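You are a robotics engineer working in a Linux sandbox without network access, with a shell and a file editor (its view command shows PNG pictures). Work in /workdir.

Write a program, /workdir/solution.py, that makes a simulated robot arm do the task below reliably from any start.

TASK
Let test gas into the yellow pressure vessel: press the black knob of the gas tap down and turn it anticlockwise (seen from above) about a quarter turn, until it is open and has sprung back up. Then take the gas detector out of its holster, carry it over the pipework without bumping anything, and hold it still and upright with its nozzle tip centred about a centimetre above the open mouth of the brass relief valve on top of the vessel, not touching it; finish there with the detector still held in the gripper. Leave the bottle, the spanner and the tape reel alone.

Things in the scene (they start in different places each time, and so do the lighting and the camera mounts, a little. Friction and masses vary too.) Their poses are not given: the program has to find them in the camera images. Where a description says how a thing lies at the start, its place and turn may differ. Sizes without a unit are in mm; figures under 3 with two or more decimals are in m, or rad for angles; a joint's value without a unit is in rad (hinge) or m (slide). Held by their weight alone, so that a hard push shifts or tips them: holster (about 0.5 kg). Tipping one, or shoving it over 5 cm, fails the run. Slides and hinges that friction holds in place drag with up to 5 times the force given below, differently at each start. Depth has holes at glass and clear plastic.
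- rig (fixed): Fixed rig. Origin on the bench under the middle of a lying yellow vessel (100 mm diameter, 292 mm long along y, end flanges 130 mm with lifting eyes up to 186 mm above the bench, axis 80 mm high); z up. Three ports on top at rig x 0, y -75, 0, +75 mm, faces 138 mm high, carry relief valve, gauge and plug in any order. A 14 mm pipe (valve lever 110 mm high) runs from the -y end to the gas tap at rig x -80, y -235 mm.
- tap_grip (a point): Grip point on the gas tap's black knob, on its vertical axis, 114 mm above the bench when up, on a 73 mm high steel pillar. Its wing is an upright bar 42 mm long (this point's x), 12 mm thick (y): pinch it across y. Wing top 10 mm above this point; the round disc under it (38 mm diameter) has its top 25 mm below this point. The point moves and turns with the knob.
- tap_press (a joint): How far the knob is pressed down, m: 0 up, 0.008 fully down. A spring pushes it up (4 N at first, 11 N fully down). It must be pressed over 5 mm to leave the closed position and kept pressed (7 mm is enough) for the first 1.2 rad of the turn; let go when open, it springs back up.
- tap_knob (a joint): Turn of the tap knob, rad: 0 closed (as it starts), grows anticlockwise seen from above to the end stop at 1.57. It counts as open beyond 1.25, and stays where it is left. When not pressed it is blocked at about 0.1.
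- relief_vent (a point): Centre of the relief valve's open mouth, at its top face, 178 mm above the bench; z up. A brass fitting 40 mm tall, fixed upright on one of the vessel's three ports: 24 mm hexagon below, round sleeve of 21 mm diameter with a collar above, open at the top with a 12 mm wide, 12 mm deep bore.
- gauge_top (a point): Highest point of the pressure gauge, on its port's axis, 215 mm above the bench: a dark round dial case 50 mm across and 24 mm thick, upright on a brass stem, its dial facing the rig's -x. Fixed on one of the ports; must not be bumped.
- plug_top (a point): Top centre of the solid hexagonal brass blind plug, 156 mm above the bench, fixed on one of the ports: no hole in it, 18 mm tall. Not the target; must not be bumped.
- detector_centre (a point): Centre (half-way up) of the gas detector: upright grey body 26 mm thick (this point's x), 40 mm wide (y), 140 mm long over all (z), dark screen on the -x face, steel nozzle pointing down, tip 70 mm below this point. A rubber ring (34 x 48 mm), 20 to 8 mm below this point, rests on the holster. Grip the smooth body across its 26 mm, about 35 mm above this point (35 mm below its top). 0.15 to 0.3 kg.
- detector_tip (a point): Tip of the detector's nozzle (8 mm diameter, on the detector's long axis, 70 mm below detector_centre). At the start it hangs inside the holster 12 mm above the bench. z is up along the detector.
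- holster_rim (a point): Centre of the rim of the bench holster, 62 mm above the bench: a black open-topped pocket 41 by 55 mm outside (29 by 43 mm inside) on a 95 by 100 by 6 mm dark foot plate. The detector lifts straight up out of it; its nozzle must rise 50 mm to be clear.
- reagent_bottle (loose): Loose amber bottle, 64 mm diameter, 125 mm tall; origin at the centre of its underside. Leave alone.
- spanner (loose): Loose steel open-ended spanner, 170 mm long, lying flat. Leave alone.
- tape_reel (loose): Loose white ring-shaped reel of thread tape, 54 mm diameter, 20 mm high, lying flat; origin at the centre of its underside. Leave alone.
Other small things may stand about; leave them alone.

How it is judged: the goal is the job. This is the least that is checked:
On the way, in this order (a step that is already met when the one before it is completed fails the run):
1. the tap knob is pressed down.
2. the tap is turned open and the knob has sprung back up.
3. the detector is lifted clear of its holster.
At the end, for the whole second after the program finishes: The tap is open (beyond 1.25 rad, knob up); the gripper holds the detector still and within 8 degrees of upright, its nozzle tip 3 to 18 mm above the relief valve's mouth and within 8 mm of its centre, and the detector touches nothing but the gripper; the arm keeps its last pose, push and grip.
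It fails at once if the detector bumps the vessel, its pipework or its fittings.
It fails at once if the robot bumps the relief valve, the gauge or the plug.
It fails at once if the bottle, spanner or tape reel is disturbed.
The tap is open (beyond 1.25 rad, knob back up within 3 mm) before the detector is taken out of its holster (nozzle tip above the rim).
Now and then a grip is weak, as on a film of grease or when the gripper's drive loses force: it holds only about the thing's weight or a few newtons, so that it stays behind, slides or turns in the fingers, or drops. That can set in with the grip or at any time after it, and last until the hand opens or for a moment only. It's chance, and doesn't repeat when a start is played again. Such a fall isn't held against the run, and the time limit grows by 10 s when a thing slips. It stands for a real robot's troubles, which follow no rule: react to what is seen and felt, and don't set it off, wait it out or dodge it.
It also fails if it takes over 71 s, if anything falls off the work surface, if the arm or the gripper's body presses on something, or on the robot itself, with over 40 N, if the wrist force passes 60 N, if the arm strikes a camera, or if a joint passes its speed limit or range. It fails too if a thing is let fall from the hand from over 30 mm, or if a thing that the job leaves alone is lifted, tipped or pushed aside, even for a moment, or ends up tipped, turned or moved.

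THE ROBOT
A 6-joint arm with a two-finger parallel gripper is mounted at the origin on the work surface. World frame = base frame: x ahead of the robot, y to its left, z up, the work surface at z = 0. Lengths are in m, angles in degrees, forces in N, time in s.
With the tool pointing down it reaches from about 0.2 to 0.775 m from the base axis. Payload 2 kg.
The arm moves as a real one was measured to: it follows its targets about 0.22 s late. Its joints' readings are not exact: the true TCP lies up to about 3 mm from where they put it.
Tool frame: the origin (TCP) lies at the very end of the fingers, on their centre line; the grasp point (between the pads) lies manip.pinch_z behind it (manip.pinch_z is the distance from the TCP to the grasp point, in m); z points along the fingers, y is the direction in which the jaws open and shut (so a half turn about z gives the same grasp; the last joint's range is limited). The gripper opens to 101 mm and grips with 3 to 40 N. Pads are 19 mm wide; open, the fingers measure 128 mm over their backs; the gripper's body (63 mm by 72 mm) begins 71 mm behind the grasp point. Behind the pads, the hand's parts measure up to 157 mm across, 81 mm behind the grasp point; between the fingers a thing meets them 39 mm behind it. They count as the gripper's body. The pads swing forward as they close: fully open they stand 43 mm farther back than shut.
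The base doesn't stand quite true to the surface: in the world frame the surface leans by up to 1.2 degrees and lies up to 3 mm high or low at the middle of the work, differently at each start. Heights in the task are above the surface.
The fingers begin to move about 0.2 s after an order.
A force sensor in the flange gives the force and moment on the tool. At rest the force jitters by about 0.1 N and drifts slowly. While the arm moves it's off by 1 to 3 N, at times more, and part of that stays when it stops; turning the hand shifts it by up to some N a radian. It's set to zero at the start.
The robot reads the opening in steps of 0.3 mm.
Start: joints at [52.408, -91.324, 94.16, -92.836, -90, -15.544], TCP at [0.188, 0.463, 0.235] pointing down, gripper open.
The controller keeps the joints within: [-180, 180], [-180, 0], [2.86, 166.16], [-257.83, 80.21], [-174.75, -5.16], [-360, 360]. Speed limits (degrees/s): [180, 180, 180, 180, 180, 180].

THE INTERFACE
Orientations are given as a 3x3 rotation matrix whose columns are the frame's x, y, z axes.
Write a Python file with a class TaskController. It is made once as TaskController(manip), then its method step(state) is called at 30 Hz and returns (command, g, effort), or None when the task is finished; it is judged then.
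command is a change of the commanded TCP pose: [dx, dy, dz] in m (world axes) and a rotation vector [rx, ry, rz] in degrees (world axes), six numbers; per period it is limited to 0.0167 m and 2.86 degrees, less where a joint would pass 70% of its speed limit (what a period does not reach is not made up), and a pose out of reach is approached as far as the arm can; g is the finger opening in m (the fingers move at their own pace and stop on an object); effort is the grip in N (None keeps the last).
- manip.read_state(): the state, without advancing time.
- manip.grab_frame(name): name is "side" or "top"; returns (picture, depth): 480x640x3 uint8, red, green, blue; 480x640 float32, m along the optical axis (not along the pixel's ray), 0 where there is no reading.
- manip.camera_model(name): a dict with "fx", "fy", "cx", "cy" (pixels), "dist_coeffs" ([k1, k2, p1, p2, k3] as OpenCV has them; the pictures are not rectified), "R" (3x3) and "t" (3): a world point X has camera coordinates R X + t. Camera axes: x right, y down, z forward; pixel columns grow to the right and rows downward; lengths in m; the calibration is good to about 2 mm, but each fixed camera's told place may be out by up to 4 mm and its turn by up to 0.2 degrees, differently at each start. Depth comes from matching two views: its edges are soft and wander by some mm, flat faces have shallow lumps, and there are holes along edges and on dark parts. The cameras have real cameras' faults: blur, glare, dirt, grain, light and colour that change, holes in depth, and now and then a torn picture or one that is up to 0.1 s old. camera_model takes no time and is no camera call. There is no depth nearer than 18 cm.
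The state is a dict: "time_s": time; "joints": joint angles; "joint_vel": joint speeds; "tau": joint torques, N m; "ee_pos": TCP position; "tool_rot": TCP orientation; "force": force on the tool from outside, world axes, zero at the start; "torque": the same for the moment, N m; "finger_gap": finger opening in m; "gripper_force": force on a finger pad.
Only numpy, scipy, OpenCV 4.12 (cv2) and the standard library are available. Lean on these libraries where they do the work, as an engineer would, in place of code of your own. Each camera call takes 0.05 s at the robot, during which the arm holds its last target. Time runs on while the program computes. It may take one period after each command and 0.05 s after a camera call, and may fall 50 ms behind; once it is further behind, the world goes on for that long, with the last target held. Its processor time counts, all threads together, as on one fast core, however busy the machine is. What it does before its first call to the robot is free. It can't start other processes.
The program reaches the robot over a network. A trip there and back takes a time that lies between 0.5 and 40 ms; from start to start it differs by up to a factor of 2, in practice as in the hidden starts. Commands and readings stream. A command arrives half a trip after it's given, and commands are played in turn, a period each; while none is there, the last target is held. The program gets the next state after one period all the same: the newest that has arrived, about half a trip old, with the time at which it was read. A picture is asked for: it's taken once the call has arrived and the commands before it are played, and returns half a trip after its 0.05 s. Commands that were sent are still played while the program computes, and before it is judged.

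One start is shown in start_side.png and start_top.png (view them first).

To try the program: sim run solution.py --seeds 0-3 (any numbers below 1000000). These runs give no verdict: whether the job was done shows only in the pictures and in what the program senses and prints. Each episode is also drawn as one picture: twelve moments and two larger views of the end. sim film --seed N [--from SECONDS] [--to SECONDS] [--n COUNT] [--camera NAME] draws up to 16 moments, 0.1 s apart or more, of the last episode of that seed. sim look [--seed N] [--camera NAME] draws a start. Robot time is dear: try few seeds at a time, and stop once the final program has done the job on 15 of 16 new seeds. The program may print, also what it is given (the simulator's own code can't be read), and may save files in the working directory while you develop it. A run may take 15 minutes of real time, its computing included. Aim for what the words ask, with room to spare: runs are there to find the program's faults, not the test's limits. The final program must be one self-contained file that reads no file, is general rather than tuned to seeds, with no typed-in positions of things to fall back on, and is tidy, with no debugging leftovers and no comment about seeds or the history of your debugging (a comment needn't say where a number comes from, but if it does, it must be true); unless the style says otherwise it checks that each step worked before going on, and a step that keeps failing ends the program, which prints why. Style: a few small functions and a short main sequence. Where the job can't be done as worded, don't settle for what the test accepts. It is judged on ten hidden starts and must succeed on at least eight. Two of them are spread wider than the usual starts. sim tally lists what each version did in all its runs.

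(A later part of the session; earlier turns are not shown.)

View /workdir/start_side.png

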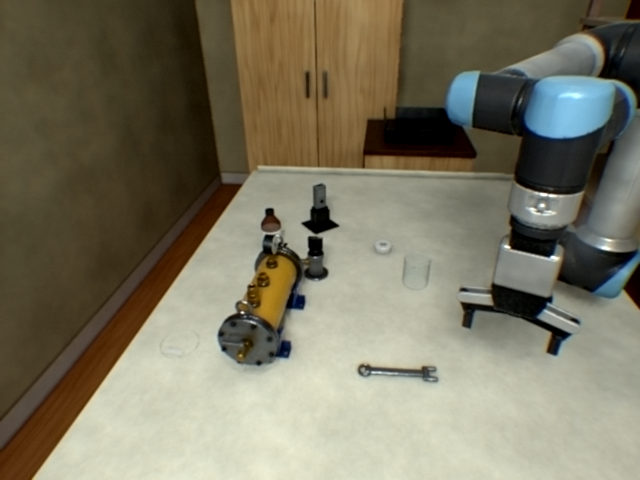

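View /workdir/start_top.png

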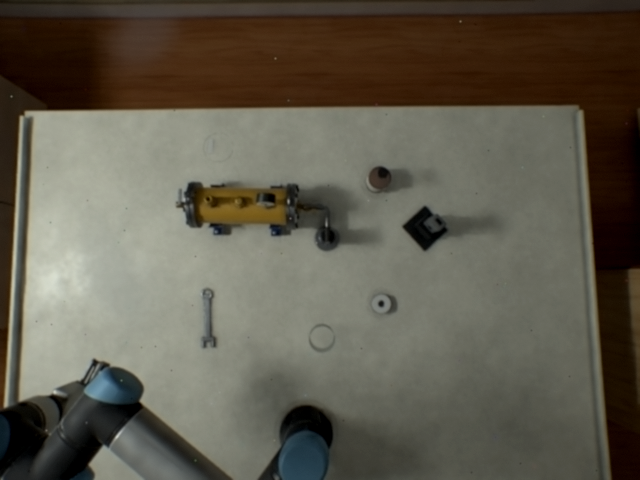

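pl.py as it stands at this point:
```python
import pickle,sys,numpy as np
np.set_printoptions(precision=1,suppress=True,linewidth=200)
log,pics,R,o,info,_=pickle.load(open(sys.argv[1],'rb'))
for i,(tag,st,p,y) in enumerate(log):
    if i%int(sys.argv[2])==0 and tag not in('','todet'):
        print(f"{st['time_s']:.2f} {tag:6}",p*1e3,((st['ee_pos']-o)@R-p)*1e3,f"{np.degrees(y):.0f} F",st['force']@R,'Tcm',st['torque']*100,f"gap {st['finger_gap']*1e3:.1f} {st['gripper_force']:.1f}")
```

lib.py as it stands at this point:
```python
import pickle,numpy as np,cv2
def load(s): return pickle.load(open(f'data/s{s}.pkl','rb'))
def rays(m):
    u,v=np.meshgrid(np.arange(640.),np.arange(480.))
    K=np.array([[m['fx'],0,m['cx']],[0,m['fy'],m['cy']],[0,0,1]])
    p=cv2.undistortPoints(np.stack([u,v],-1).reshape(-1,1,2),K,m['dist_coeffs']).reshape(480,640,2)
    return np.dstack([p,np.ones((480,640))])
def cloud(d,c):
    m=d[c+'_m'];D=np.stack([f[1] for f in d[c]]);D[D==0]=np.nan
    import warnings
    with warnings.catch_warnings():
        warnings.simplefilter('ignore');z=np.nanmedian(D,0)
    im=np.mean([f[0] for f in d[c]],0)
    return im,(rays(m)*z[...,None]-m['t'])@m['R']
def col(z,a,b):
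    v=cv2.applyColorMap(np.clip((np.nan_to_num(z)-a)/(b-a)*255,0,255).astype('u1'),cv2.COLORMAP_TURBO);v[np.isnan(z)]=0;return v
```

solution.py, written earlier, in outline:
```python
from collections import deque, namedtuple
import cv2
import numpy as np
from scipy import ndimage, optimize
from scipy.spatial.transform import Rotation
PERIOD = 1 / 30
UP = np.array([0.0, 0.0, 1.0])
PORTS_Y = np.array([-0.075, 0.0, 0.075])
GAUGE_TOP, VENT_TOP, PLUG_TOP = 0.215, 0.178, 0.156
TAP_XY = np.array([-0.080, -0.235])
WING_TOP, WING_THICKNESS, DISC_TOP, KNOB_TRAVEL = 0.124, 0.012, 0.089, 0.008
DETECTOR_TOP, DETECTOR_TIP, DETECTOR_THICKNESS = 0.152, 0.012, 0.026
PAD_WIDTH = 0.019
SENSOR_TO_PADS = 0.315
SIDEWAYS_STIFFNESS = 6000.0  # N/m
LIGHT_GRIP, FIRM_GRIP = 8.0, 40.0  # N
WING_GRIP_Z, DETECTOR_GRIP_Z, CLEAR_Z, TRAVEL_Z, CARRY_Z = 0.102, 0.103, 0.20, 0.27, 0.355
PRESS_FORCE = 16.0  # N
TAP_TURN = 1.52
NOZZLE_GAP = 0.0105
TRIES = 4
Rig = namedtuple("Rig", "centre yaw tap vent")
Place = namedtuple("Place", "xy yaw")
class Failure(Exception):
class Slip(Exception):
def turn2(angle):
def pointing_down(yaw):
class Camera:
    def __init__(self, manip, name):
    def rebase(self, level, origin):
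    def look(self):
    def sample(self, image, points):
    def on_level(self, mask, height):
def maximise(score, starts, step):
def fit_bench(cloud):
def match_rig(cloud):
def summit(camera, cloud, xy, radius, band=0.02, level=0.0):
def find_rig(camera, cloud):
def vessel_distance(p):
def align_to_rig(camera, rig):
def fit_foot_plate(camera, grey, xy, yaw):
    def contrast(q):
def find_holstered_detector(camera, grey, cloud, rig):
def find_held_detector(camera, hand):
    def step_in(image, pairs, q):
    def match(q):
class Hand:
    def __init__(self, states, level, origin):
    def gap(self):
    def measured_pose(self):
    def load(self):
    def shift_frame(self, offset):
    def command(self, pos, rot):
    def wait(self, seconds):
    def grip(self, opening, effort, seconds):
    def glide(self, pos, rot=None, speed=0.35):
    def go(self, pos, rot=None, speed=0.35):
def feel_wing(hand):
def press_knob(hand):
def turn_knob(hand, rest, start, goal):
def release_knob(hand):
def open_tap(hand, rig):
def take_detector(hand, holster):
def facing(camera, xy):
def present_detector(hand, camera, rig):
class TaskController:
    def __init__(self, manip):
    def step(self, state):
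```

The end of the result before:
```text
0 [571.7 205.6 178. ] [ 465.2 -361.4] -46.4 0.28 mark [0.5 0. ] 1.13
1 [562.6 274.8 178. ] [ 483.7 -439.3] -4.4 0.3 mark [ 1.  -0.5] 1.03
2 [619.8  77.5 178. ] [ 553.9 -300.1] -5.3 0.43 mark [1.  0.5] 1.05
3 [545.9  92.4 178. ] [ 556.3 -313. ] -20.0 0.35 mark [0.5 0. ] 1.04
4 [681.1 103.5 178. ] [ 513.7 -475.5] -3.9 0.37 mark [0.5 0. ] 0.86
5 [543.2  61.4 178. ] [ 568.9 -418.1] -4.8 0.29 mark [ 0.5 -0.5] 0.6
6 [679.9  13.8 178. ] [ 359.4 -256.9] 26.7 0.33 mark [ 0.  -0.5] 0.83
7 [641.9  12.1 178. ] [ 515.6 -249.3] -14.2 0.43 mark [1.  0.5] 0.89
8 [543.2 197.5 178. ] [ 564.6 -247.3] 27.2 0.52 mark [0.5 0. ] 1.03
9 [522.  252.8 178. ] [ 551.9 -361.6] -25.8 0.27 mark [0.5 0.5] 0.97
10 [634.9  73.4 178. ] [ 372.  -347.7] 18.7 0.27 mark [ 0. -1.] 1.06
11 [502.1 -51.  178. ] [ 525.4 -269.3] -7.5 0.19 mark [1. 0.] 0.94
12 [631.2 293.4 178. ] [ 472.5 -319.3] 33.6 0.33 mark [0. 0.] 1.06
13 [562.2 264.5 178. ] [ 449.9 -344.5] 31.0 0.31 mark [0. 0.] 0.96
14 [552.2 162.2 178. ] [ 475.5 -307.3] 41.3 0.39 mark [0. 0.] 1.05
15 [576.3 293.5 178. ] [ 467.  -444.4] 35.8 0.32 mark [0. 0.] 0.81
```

```bash
cd /workdir; cat > go.sh <<'E'
#!/bin/bash
# go.sh seeds [extra file]
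cat solution.py hook.py $2 > dev.py
sim run dev.py --seeds $1 | tee -a runs.txt | grep -v 'drawn'
E
chmod +x go.sh; ./go.sh 0-3
cat > pl.py <<'E'
import pickle,sys,numpy as np
np.set_printoptions(precision=1,suppress=True,linewidth=200)
d=pickle.load(open(sys.argv[1],'rb'));n=int(sys.argv[2]);a,b=(map(float,sys.argv[3:5]) if len(sys.argv)>3 else (0,99));R=d['level']
for i,(tag,st,p,r,l,o) in enumerate(d['log']):
    if i%n==0 and a<=st['time_s']<=b:
        print(f"{st['time_s']:.2f} {tag[-30:]:30}",p*1e3,((st['ee_pos']-o)@R-p)*1e3,f"{np.degrees(np.arctan2(r[1,0],r[0,0])):.0f}",l[:3],f"{l[3]:.2f} gap {st['finger_gap']*1e3:.1f} {st['gripper_force']:.1f}")
E
```

```text
seed 0: ran (25.06 s, 0.2 s of it while the program computed)
  peaks (forces smoothed over 0.04 s; joint_speed as a share of its limit): {'wrist_N': 33.85, 'joint_speed': 0.29}
  printed:
    offset [-4.   2.3 -4.3] 1.52 0.011544
    Stopped: the detector has left the fingers.
    log data/r_17863986191.pkl
seed 1: ran (35.28 s, 0.42 s of it while the program computed)
  peaks (forces smoothed over 0.04 s; joint_speed as a share of its limit): {'wrist_N': 27.72, 'joint_speed': 0.42}
  printed:
    offset [ 3.4 -3.7  0.1] 1.52 0.011544
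    held [-4.7  2.7 -5.5] 0.49 0.28 0.88
    held [-3.   5.3 -0. ] 0.82 0.61 0.86
    held [-3.   1.5 -0. ] 0.72 0.49 1.0
    log data/r_17867607741.pkl
seed 2: ran (32.0 s, 0.53 s of it while the program computed)
  peaks (forces smoothed over 0.04 s; joint_speed as a share of its limit): {'wrist_N': 34.63, 'joint_speed': 0.42}
  printed:
    offset [-3.4  1.1 -1.7] 1.52 0.011544
    held [ 1.4  1.1 -7.5] 0.66 0.43 1.05
    held [ 1.9  3.3 -3.2] 0.76 0.53 1.06
    held [ 1.   2.9 -0. ] 0.79 0.55 1.03
    log data/r_17854824714.pkl
seed 3: ran (33.01 s, 0.51 s of it while the program computed)
  peaks (forces smoothed over 0.04 s; joint_speed as a share of its limit): {'wrist_N': 36.89, 'joint_speed': 0.42}
  printed:
    offset [-1.4  4.9 -4.1] 1.52 0.011544
    held [-3.2  1.6  5.2] 0.6 0.35 1.21
    held [ 0.9  1.8 -1.7] 0.84 0.6 1.16
    held [-1.   0.5  0. ] 0.71 0.44 1.48
    log data/r_17858596411.pkl
4 run
```

View /workdir/pics/film_19_0.png

```bash
cd /workdir; ls pics; python3 pl.py data/r_17863986191.pkl 2 21 26;  python3 pl.py data/r_17858596411.pkl 6 6 21
```

```text
The path /workdir/pics/film_19_0.png does not exist. Please provide a valid path.
```

```text
film_18_0.png
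film_18_1.png
film_22_0.png
film_22_1.png
film_22_2.png
film_22_3.png
21.01 take_detector/go/glide         [ 465.2 -361.4  149. ] [ 0.1 -0.1 33.4] 44 [ 0.2 -0.1  0.4] -0.01 gap 49.9 0.0
21.07 take_detector/go/glide         [ 465.2 -361.4  139.3] [ 0.2 -0.2 35.6] 44 [ 0.2 -0.1  0.5] -0.01 gap 49.9 0.0
21.14 take_detector/go/glide         [ 465.2 -361.4  130.1] [ 0.2 -0.2 36.5] 44 [ 0.2 -0.1  0.7] -0.02 gap 49.9 0.0
21.21 take_detector/go/glide         [ 465.2 -361.4  121.8] [ 0.2 -0.3 35.9] 44 [ 0.2 -0.1  0.8] -0.02 gap 49.9 0.0
21.27 take_detector/go/glide         [ 465.2 -361.4  114.7] [ 0.2 -0.3 33.9] 44 [ 0.2 -0.1  0.7] -0.02 gap 49.9 0.0
21.34 take_detector/go/glide         [ 465.2 -361.4  109.1] [ 0.2 -0.3 30.5] 44 [ 0.2 -0.1  0.2] -0.02 gap 49.9 0.0
21.41 take_detector/go/glide         [ 465.2 -361.4  105.2] [ 0.2 -0.2 25.8] 44 [ 0.3 -0.1  0.4] -0.02 gap 49.9 0.0
21.48 take_detector/go/glide         [ 465.2 -361.4  103.2] [ 0.2 -0.2 20.1] 44 [ 0.2 -0.1  0.3] -0.02 gap 49.9 0.0
21.54 take_detector/go/wait          [ 465.2 -361.4  103. ] [ 0.1 -0.1 13.8] 44 [ 0.2 -0.1 -0.1] -0.02 gap 49.9 0.0
21.61 take_detector/go/wait          [ 465.2 -361.4  103. ] [ 0.  -0.   8.6] 44 [ 0.2 -0.1 -0.2] -0.01 gap 49.9 0.0
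21.68 take_detector/go/wait          [ 465.2 -361.4  103. ] [ 0.  -0.   5.1] 44 [ 0.2 -0.1 -0.4] -0.02 gap 49.9 0.0
21.74 take_detector/go/wait          [ 465.2 -361.4  103. ] [ 0. -0.  3.] 44 [ 0.2 -0.1 -0.2] -0.01 gap 49.9 0.0
21.81 take_detector/go/wait          [ 465.2 -361.4  103. ] [-0.  -0.   1.7] 44 [ 0.2 -0.1  0.1] -0.02 gap 49.9 0.0
21.88 take_detector/go/wait          [ 465.2 -361.4  103. ] [-0.   0.   0.9] 44 [ 0.2 -0.1  0.2] -0.02 gap 49.9 0.0
21.94 take_detector/go/wait          [ 465.2 -361.4  103. ] [ 0.  -0.   0.5] 44 [ 0.2 -0.1  0.4] -0.01 gap 49.9 0.0
22.01 take_detector/go/wait          [ 465.2 -361.4  103. ] [-0.   0.   0.3] 44 [ 0.2 -0.1  0.5] -0.02 gap 49.9 0.0
22.07 take_detector/go/wait          [ 465.2 -361.4  103. ] [-0.  -0.   0.2] 44 [ 0.2 -0.1  0.4] -0.01 gap 49.9 0.0
22.14 take_detector/grip/wait        [ 465.2 -361.4  103. ] [-0.  -0.   0.1] 44 [ 0.2 -0.1  0.4] -0.01 gap 49.9 0.0
22.21 take_detector/grip/wait        [ 465.2 -361.4  103. ] [ 0. -0.  0.] 44 [ 0.2 -0.1  0.5] -0.01 gap 49.9 0.0
22.27 take_detector/grip/wait        [ 465.2 -361.4  103. ] [ 0. -0.  0.] 44 [ 0.2 -0.1  0.3] -0.01 gap 49.9 0.0
22.34 take_detector/grip/wait        [ 465.2 -361.4  103. ] [-0. -0. -0.] 44 [ 0.2 -0.1  0.3] -0.02 gap 49.9 0.0
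22.41 take_detector/grip/wait        [ 465.2 -361.4  103. ] [ 0. -0.  0.] 44 [ 0.2 -0.1  0.3] -0.01 gap 44.9 0.0
22.48 take_detector/grip/wait        [ 465.2 -361.4  103. ] [ 0. -0.  0.] 44 [ 0.2 -0.1  0.2] -0.01 gap 36.5 0.0
22.54 take_detector/grip/wait        [ 465.2 -361.4  103. ] [ 0.2 -0.3  0.2] 44 [ 1.  -0.9  1.2] -0.01 gap 28.1 1.3
22.61 take_detector/grip/wait        [ 465.2 -361.4  103. ] [ 0.3 -0.3  0.4] 44 [ 0.9 -0.8  4.6] -0.01 gap 25.3 36.0
22.68 take_detector/grip/wait        [ 465.2 -361.4  103. ] [ 0.3 -0.3  0.5] 44 [ 0.9 -0.8  4.2] -0.01 gap 25.3 36.0
22.74 take_detector/grip/wait        [ 465.2 -361.4  103. ] [ 0.2 -0.3  0.4] 44 [ 0.9 -0.9  4.1] -0.01 gap 25.3 35.9
22.81 take_detector/grip/wait        [ 465.2 -361.4  103. ] [ 0.1 -0.2  0.2] 44 [ 0.5 -0.4  2.8] -0.00 gap 25.9 12.0
22.88 take_detector/grip/wait        [ 465.2 -361.4  103. ] [ 0.1 -0.2  0.2] 44 [ 1.  -1.   1.2] 0.00 gap 25.9 7.5
22.94 take_detector/glide            [ 465.2 -361.4  103.2] [ 0.1 -0.2 -0.1] 44 [ 1.  -1.   1.1] 0.00 gap 25.9 7.2
23.01 take_detector/glide            [ 465.2 -361.4  105.2] [ 0.1 -0.1 -2.1] 44 [ 1.  -1.   1.1] -0.00 gap 25.9 7.2
23.07 take_detector/glide            [ 465.2 -361.4  109.1] [ 0.1 -0.1 -5.9] 44 [ 1.1 -1.1  0.7] 0.00 gap 25.9 7.0
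23.14 take_detector/glide            [ 465.2 -361.4  114.7] [  0.1  -0.1 -11.1] 44 [ 1.3 -1.3 -0.4] -0.00 gap 25.9 7.0
23.21 take_detector/glide            [ 465.2 -361.4  121.8] [  0.   -0.1 -16.9] 44 [ 1.4 -1.3 -1. ] -0.00 gap 25.9 7.0
23.27 take_detector/glide            [ 465.2 -361.4  130.1] [  0.   -0.1 -22.5] 44 [ 1.4 -1.4 -1.1] 0.00 gap 25.9 7.0
23.34 take_detector/glide            [ 465.2 -361.4  139.3] [  0.   -0.1 -27.6] 44 [ 1.4 -1.4 -1.4] 0.01 gap 25.9 7.0
23.41 take_detector/glide            [ 465.2 -361.4  149. ] [  0.1  -0.1 -31.7] 44 [ 1.3 -1.2 -1.3] 0.00 gap 25.9 7.0
23.48 take_detector/glide            [ 465.2 -361.4  158.8] [  0.1  -0.1 -34.7] 44 [ 1.1 -1.  -1.3] -0.00 gap 25.9 6.4
23.54 take_detector/glide            [ 465.2 -361.4  168.3] [  0.1  -0.2 -36.4] 44 [ 0.8 -0.8 -1.3] 0.00 gap 25.9 6.5
23.61 take_detector/glide            [ 465.2 -361.4  177.2] [  0.2  -0.2 -36.5] 44 [ 0.6 -0.6 -1.4] 0.00 gap 25.6 6.5
23.68 take_detector/glide            [ 465.2 -361.4  184.9] [  0.2  -0.2 -35.2] 44 [ 0.5 -0.4 -1.2] -0.00 gap 25.6 6.4
23.74                                [ 465.2 -361.4  188.3] [  0.2  -0.3 -29.5] 44 [ 0.3 -0.2 -0.4] -0.01 gap 14.0 0.0
6.08 open_tap/feel_wing/grip/wait   [481.6 -74.1 102. ] [0.  0.  0.1] 5 [-0.1 -0.1 -0. ] -0.01 gap 44.9 0.0
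6.28 open_tap/feel_wing/grip/wait   [481.6 -74.1 102. ] [0. 0. 0.] 5 [-0.1 -0.1 -0.2] -0.01 gap 31.5 0.0
6.47 open_tap/feel_wing/grip/wait   [481.6 -74.1 102. ] [-0.1  1.6 -0.2] 5 [-2.  14.3  3.6] -0.01 gap 15.9 6.6
6.67 open_tap/feel_wing/glide       [481.5 -73.4 102. ] [-0.1  0.9 -0.2] 5 [-2.1 13.7  3.9] -0.01 gap 15.6 6.6
6.88 open_tap/feel_wing/wait        [481.2 -70.  102. ] [ 0.2 -1.7 -0.2] 5 [-2.1 13.5  3.9] -0.01 gap 14.4 6.6
7.08 open_tap/feel_wing/wait        [481.2 -70.  102. ] [ 0.   0.1 -0. ] 5 [-2.   8.6  3.8] -0.01 gap 11.9 7.0
7.28 open_tap/feel_wing/wait        [481.2 -70.  102. ] [0.  0.4 0.1] 5 [-1.8  4.9  3.6] -0.01 gap 11.9 6.7
7.47 open_tap/feel_wing/glide       [481.1 -69.4 102. ] [ 0.1 -0.2  0.1] 5 [-1.7  4.2  3.5] -0.00 gap 11.9 6.7
7.67 open_tap/feel_wing/wait        [481.1 -69.3 102. ] [ 0.1 -0.1  0.1] 5 [-1.6  2.4  3.5] -0.00 gap 11.9 6.6
7.88 open_tap/feel_wing/wait        [481.1 -69.3 102. ] [ 0.1 -0.   0.2] 5 [-1.5  1.   3.5] 0.00 gap 11.9 6.6
8.07 open_tap/press_knob/grip/wait  [481.1 -69.3 102. ] [0.1 0.  0.2] 5 [-1.5  0.7  3.4] -0.00 gap 11.9 6.6
8.28 open_tap/press_knob/grip/wait  [481.1 -69.3 102. ] [0.1 0.  0.2] 5 [-1.   0.3  2.2] -0.00 gap 12.8 0.0
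8.47 open_tap/press_knob/grip/wait  [481.1 -69.3 102. ] [0. 0. 0.] 5 [-0.1 -0.1 -0.2] -0.02 gap 15.9 0.0
8.68 open_tap/press_knob            [481.1 -69.3  99.8] [0.  0.  2.1] 5 [-0.1 -0.1 -0.2] -0.02 gap 15.9 0.0
8.88 open_tap/press_knob            [481.1 -69.3  97.2] [0.  0.  3.2] 5 [-0.1 -0.1 -0.2] -0.01 gap 15.9 0.0
9.07 open_tap/press_knob            [481.1 -69.3  94.6] [0.  0.  3.4] 5 [-0.1 -0.1 -0.2] -0.01 gap 15.9 0.0
9.28 open_tap/press_knob            [481.1 -69.3  92. ] [0.  0.  3.5] 5 [-0.1 -0.1 -0. ] -0.01 gap 15.9 0.0
9.47 open_tap/press_knob            [481.1 -69.3  89.4] [0.  0.  3.5] 5 [-0.1 -0.1 -0.1] -0.01 gap 15.9 0.0
9.68 open_tap/press_knob            [481.1 -69.3  86.8] [0.  0.  3.5] 5 [-0.1 -0.1  0. ] -0.01 gap 15.9 0.0
9.88 open_tap/press_knob            [481.1 -69.3  84.2] [ 0.  -0.   3.5] 5 [-0.1 -0.1 -0. ] -0.01 gap 15.9 0.0
10.07 open_tap/press_knob            [481.1 -69.3  81.6] [0.  0.  3.5] 5 [-0.1 -0.1 -0. ] -0.01 gap 15.9 0.0
10.28 open_tap/press_knob            [481.1 -69.3  79.3] [ 0.  -0.   3.4] 5 [-1.7  0.8  3.9] 0.01 gap 15.9 2.1
10.47 open_tap/press_knob            [481.1 -69.3  77.6] [ 0.1 -0.   2.8] 5 [-2.6  1.2  5.6] 0.02 gap 15.9 3.2
10.68 open_tap/press_knob            [481.1 -69.3  76.4] [0.1 0.  2.1] 5 [-3.4  1.5  7.4] 0.01 gap 15.9 4.0
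10.88 open_tap/press_knob            [481.1 -69.3  75.6] [0.1 0.  1.6] 5 [-4.   1.7  8.7] 0.02 gap 15.9 4.5
11.07 open_tap/press_knob            [481.1 -69.3  75. ] [0.1 0.  1.3] 5 [-4.4  1.9  9.6] 0.01 gap 15.9 4.9
11.28 open_tap/press_knob            [481.1 -69.3  74.7] [ 0.2 -0.   1.3] 5 [-7.9  3.2 17.8] 0.01 gap 16.2 9.8
11.47 open_tap/press_knob            [481.1 -69.3  75. ] [0.4 0.5 1.1] 5 [-12.1   6.   30.4] 0.02 gap 12.2 20.5
11.68 open_tap/press_knob            [481.1 -69.3  75.5] [0.5 0.1 0.9] 5 [-12.6   7.3  30.7] -0.07 gap 11.2 41.6
11.88 open_tap/press_knob            [481.1 -69.3  75.8] [0.4 0.1 0.7] 5 [-9.6  6.1 24. ] -0.07 gap 11.2 39.9
12.07 open_tap/press_knob            [481.1 -69.3  75.9] [0.4 0.2 0.7] 5 [-6.8  5.1 18. ] -0.07 gap 11.2 38.6
12.28 open_tap/turn_knob             [480.6 -68.8  75.9] [ 0.9 -0.3  0.7] 11 [-4.9  4.3 14.8] -0.11 gap 11.2 38.6
12.47 open_tap/turn_knob             [480.3 -68.4  75.9] [ 1.  -0.5  0.7] 17 [-1.2  2.5 11. ] -0.16 gap 11.2 38.5
12.68 open_tap/turn_knob             [480.4 -68.3  75.9] [ 0.9 -0.5  0.8] 23 [1.2 1.  9.5] -0.17 gap 11.2 38.4
12.88 open_tap/turn_knob             [480.5 -68.2  75.9] [ 0.7 -0.4  0.9] 30 [1.3 0.4 9.8] -0.16 gap 11.2 38.4
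13.07 open_tap/turn_knob             [480.6 -68.2  75.9] [ 0.6 -0.4  0.8] 36 [0.5 0.4 9.7] -0.16 gap 11.2 38.5
13.28 open_tap/turn_knob             [480.6 -68.1  75.9] [ 0.6 -0.3  0.7] 42 [-0.5  0.6  9.8] -0.16 gap 11.2 38.6
13.47 open_tap/turn_knob             [480.5 -68.   75.9] [ 0.7 -0.3  0.8] 48 [-1.4  0.9 10.8] -0.16 gap 11.2 38.7
13.68 open_tap/turn_knob             [480.4 -67.9  75.9] [ 0.7 -0.3  0.7] 55 [-1.5  1.  10.5] -0.16 gap 11.2 38.7
13.88 open_tap/turn_knob             [480.2 -67.8  75.9] [ 0.7 -0.4  0.7] 61 [-1.2  0.9 10.5] -0.16 gap 11.2 38.6
14.07 open_tap/turn_knob             [480.1 -67.7  75.9] [ 0.7 -0.4  0.7] 67 [-0.8  0.7 10.3] -0.16 gap 11.2 38.6
14.28 open_tap/turn_knob             [480.1 -67.6  75.9] [ 0.7 -0.4  0.7] 74 [-0.8  0.5  9.8] -0.16 gap 11.2 38.5
14.47 open_tap/turn_knob             [480.  -67.6  75.9] [ 0.7 -0.4  0.7] 80 [-1.1  0.4 10.1] -0.15 gap 11.2 38.6
14.68 open_tap/turn_knob             [479.9 -67.6  75.9] [ 0.7 -0.3  0.7] 86 [-1.3  0.3 10.2] -0.16 gap 11.2 38.6
14.88 open_tap/turn_knob             [479.7 -67.5  75.9] [ 0.7 -0.4  0.8] 92 [-1.4  0.2 10.4] -0.16 gap 11.2 38.6
15.07 open_tap/turn_knob             [479.6 -67.5  75.9] [ 0.7 -0.4  0.8] 92 [-1.3 -0.1 10. ] -0.15 gap 11.2 38.6
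15.28 open_tap/turn_knob             [479.5 -67.5  75.9] [ 0.7 -0.4  0.8] 92 [-0.6 -0.4 10. ] -0.15 gap 11.2 38.5
15.47 pen_tap/release_knob/grip/wait [479.5 -67.5  75.9] [ 0.7 -0.4  0.8] 92 [-0.5 -0.9  9.4] -0.07 gap 11.9 12.5
15.68 open_tap/release_knob/glide    [479.5 -67.5  76.3] [ 0.9 -0.3  0.5] 92 [ 2.  -0.2  9.2] -0.02 gap 16.8 4.6
15.88 open_tap/release_knob/glide    [479.5 -67.5  82.4] [ 0.9 -0.3 -5. ] 92 [ 2.5 -0.3  8.5] -0.02 gap 16.8 4.3
16.07 open_tap/release_knob/wait     [479.5 -67.5  82.4] [ 0.8 -0.3 -1.2] 92 [ 2.5 -0.8  5. ] -0.01 gap 16.8 2.6
16.27 open_tap/release_knob/wait     [479.5 -67.5  82.4] [ 0.7 -0.3  0.2] 92 [ 2.8 -1.2  3.6] -0.01 gap 16.8 2.0
16.48 open_tap/release_knob/wait     [479.5 -67.5  82.4] [ 0.7 -0.3  0.5] 92 [ 3.2 -1.4  3.5] -0.02 gap 16.8 1.9
16.68 open_tap/release_knob/glide    [479.5 -67.5  95.3] [  0.6  -0.3 -11.8] 92 [ 3.2 -1.4  2.9] -0.01 gap 17.2 1.6
16.88 open_tap/release_knob/wait     [479.5 -67.5  95.9] [ 0.1 -0.  -5. ] 92 [-0.1 -0.  -1. ] 0.01 gap 16.8 0.0
17.07 open_tap/release_knob/wait     [479.5 -67.5  95.9] [ 0.1 -0.  -1. ] 92 [-0.1 -0.  -0.2] 0.00 gap 16.8 0.0
17.27 open_tap/release_knob/wait     [479.5 -67.5  95.9] [ 0.  -0.  -0.2] 92 [-0.1 -0.  -0.6] 0.01 gap 16.8 0.0
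17.48 open_tap/feel_wing/grip/wait   [479.5 -67.5  95.9] [ 0. -0.  0.] 92 [-0.1 -0.  -0.3] 0.00 gap 16.8 0.0
17.68 open_tap/feel_wing/grip/wait   [479.5 -67.5  95.9] [0.4 0.  0.2] 92 [4.2 0.5 0.5] -0.06 gap 11.5 11.5
17.88 open_tap/grip/wait             [481.  -72.5 100. ] [0.4 0.  0.3] 92 [3.2 0.4 0.1] -0.08 gap 11.5 11.4
18.07 open_tap/grip/wait             [481.  -72.5 100. ] [ 0.4 -0.   0.2] 92 [ 2.5  0.3 -0.4] -0.05 gap 12.8 0.5
18.27 open_tap/glide                 [481.  -72.5 102.7] [ 0.   0.  -2.7] 92 [-0.1 -0.  -0.1] 0.00 gap 37.8 0.0
18.48 open_tap/glide                 [481.  -72.5 137.7] [ -0.1   0.1 -34.8] 92 [-0.1 -0.  -1.1] 0.00 gap 49.9 0.0
18.68 open_tap/glide                 [481.  -72.5 183.9] [  0.2  -0.1 -55.9] 92 [-0.1 -0.  -1.4] 0.00 gap 49.9 0.0
18.88 take_detector/glide            [481.1 -73.  200. ] [  0.7   0.1 -31.4] 92 [-0.1 -0.  -0.5] 0.00 gap 49.9 0.0
19.07 take_detector/glide            [488.6 -96.8 200. ] [-6.7 22.9 -6.9] 90 [-0.2  0.1  0. ] 0.01 gap 49.9 0.0
19.27 take_detector/glide            [ 505.  -149.3  200. ] [-17.9  58.6  -1.1] 85 [-0.3  0.4  0.1] 0.00 gap 49.9 0.0
19.48 take_detector/glide            [ 525.5 -214.9  200. ] [-24.4  81.4   0.2] 79 [-0.2  0.3 -0.4] 0.00 gap 49.9 0.0
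19.68 take_detector/glide            [ 544.  -273.8  200. ] [-23.6  80.7   0.7] 74 [-0.1  0.   0.3] 0.00 gap 49.9 0.0
19.88 take_detector/glide            [ 554.8 -308.5  200. ] [-16.   55.7   0.7] 70 [-0.  -0.2  0.1] -0.00 gap 49.9 0.0
20.07 take_detector/wait             [ 556.3 -313.1  200. ] [-5.2 18.6  0.2] 70 [ 0.  -0.4 -0.5] 0.00 gap 49.9 0.0
20.27 take_detector/go/glide         [ 556.3 -313.1  197.8] [-1.   3.6  2.2] 70 [-0.1 -0.2 -0.5] 0.01 gap 49.9 0.0
20.48 take_detector/go/glide         [ 556.3 -313.1  181.2] [-0.1  0.6 16.9] 70 [-0.1 -0.1 -0.2] 0.01 gap 49.9 0.0
20.68 take_detector/go/glide         [ 556.3 -313.1  154. ] [ 0.2  0.  31.8] 70 [-0.1 -0.   0.5] -0.00 gap 49.9 0.0
20.88 take_detector/go/glide         [ 556.3 -313.1  125.8] [ 0.3 -0.2 36.4] 70 [-0.1 -0.   0.4] 0.00 gap 49.9 0.0
```

View /workdir/pics/film_22_0.png

```bash
cd /workdir; cat > v5.py <<'E'
import pickle,sys
from solution import *
from lib import col
def views(fn):
    d=pickle.load(open(fn,'rb'))
    class M:
        def camera_model(s,n): return d['models'][n]
        def grab_frame(s,n): return s.fr.pop()
    m=M();cam=Camera(m,'side');cam.rebase(d['level'],np.zeros(3));cam.origin=d['side'][1]
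    fr=[f for f in d['frames'] if f[1]=='side' and f[0]>0]
    for k in range(0,len(fr),3):
        tag,st,p,r,l,o=d['log'][fr[k][0]-1]
        class H: pos=p;rot=Rotation.from_matrix(r)
        def reload(): m.fr=[f[2] for f in fr[k:k+3]]
        yield d,cam,H,reload,[f[2] for f in fr[k:k+3]]
def rect(cam,H,img,order=3):
    j=H.rot.as_matrix()[:,1];front=j*np.sign(j@(cam.origin-H.pos));ac=np.cross(UP,front)
    G=np.mgrid[30:-130:-.4,-50:50:.4].transpose(1,2,0)/1e3
    P=H.pos+front*.013+G@[UP,ac]
    loc=((P-cam.origin)@cam.R.T).reshape(-1,3)
    px=cv2.projectPoints(loc,np.zeros(3),np.zeros(3),cam.K,cam.dist)[0].reshape(*G.shape[:2],2).astype('f4')
    return cv2.remap(img,px,None,cv2.INTER_CUBIC if order==3 else cv2.INTER_NEAREST),front
def box(im):
    for z0,z1,w in((-61,49,20),(-41,-29,24)):
        for x in(-w,w):
            for z in np.arange(z0,z1+1,6): cv2.circle(im,(int((x+50)/.4),int((30-z)/.4)),1,(255,0,255),-1)
    return im
if __name__=='__main__':
  A=[];B=[]
  for fn in sys.argv[1:]:
    for d,cam,H,reload,fs in views(fn):
        reload();g,P=cam.look()
        im=np.mean([f[0] for f in fs],0)[...,::-1];a,front=rect(cam,H,(255*(im/255)**.7).astype('u1'))
        A.append(box(a));B.append(box(rect(cam,H,col((P-H.pos)@front,-.05,.05),0)[0]))
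  cv2.imwrite('t.png',np.vstack([np.hstack(A),np.hstack(B)]))
E
python3 v5.py data/r_17867607741.pkl data/r_17854824714.pkl data/r_17858596411.pkl
```

View /workdir/t.png

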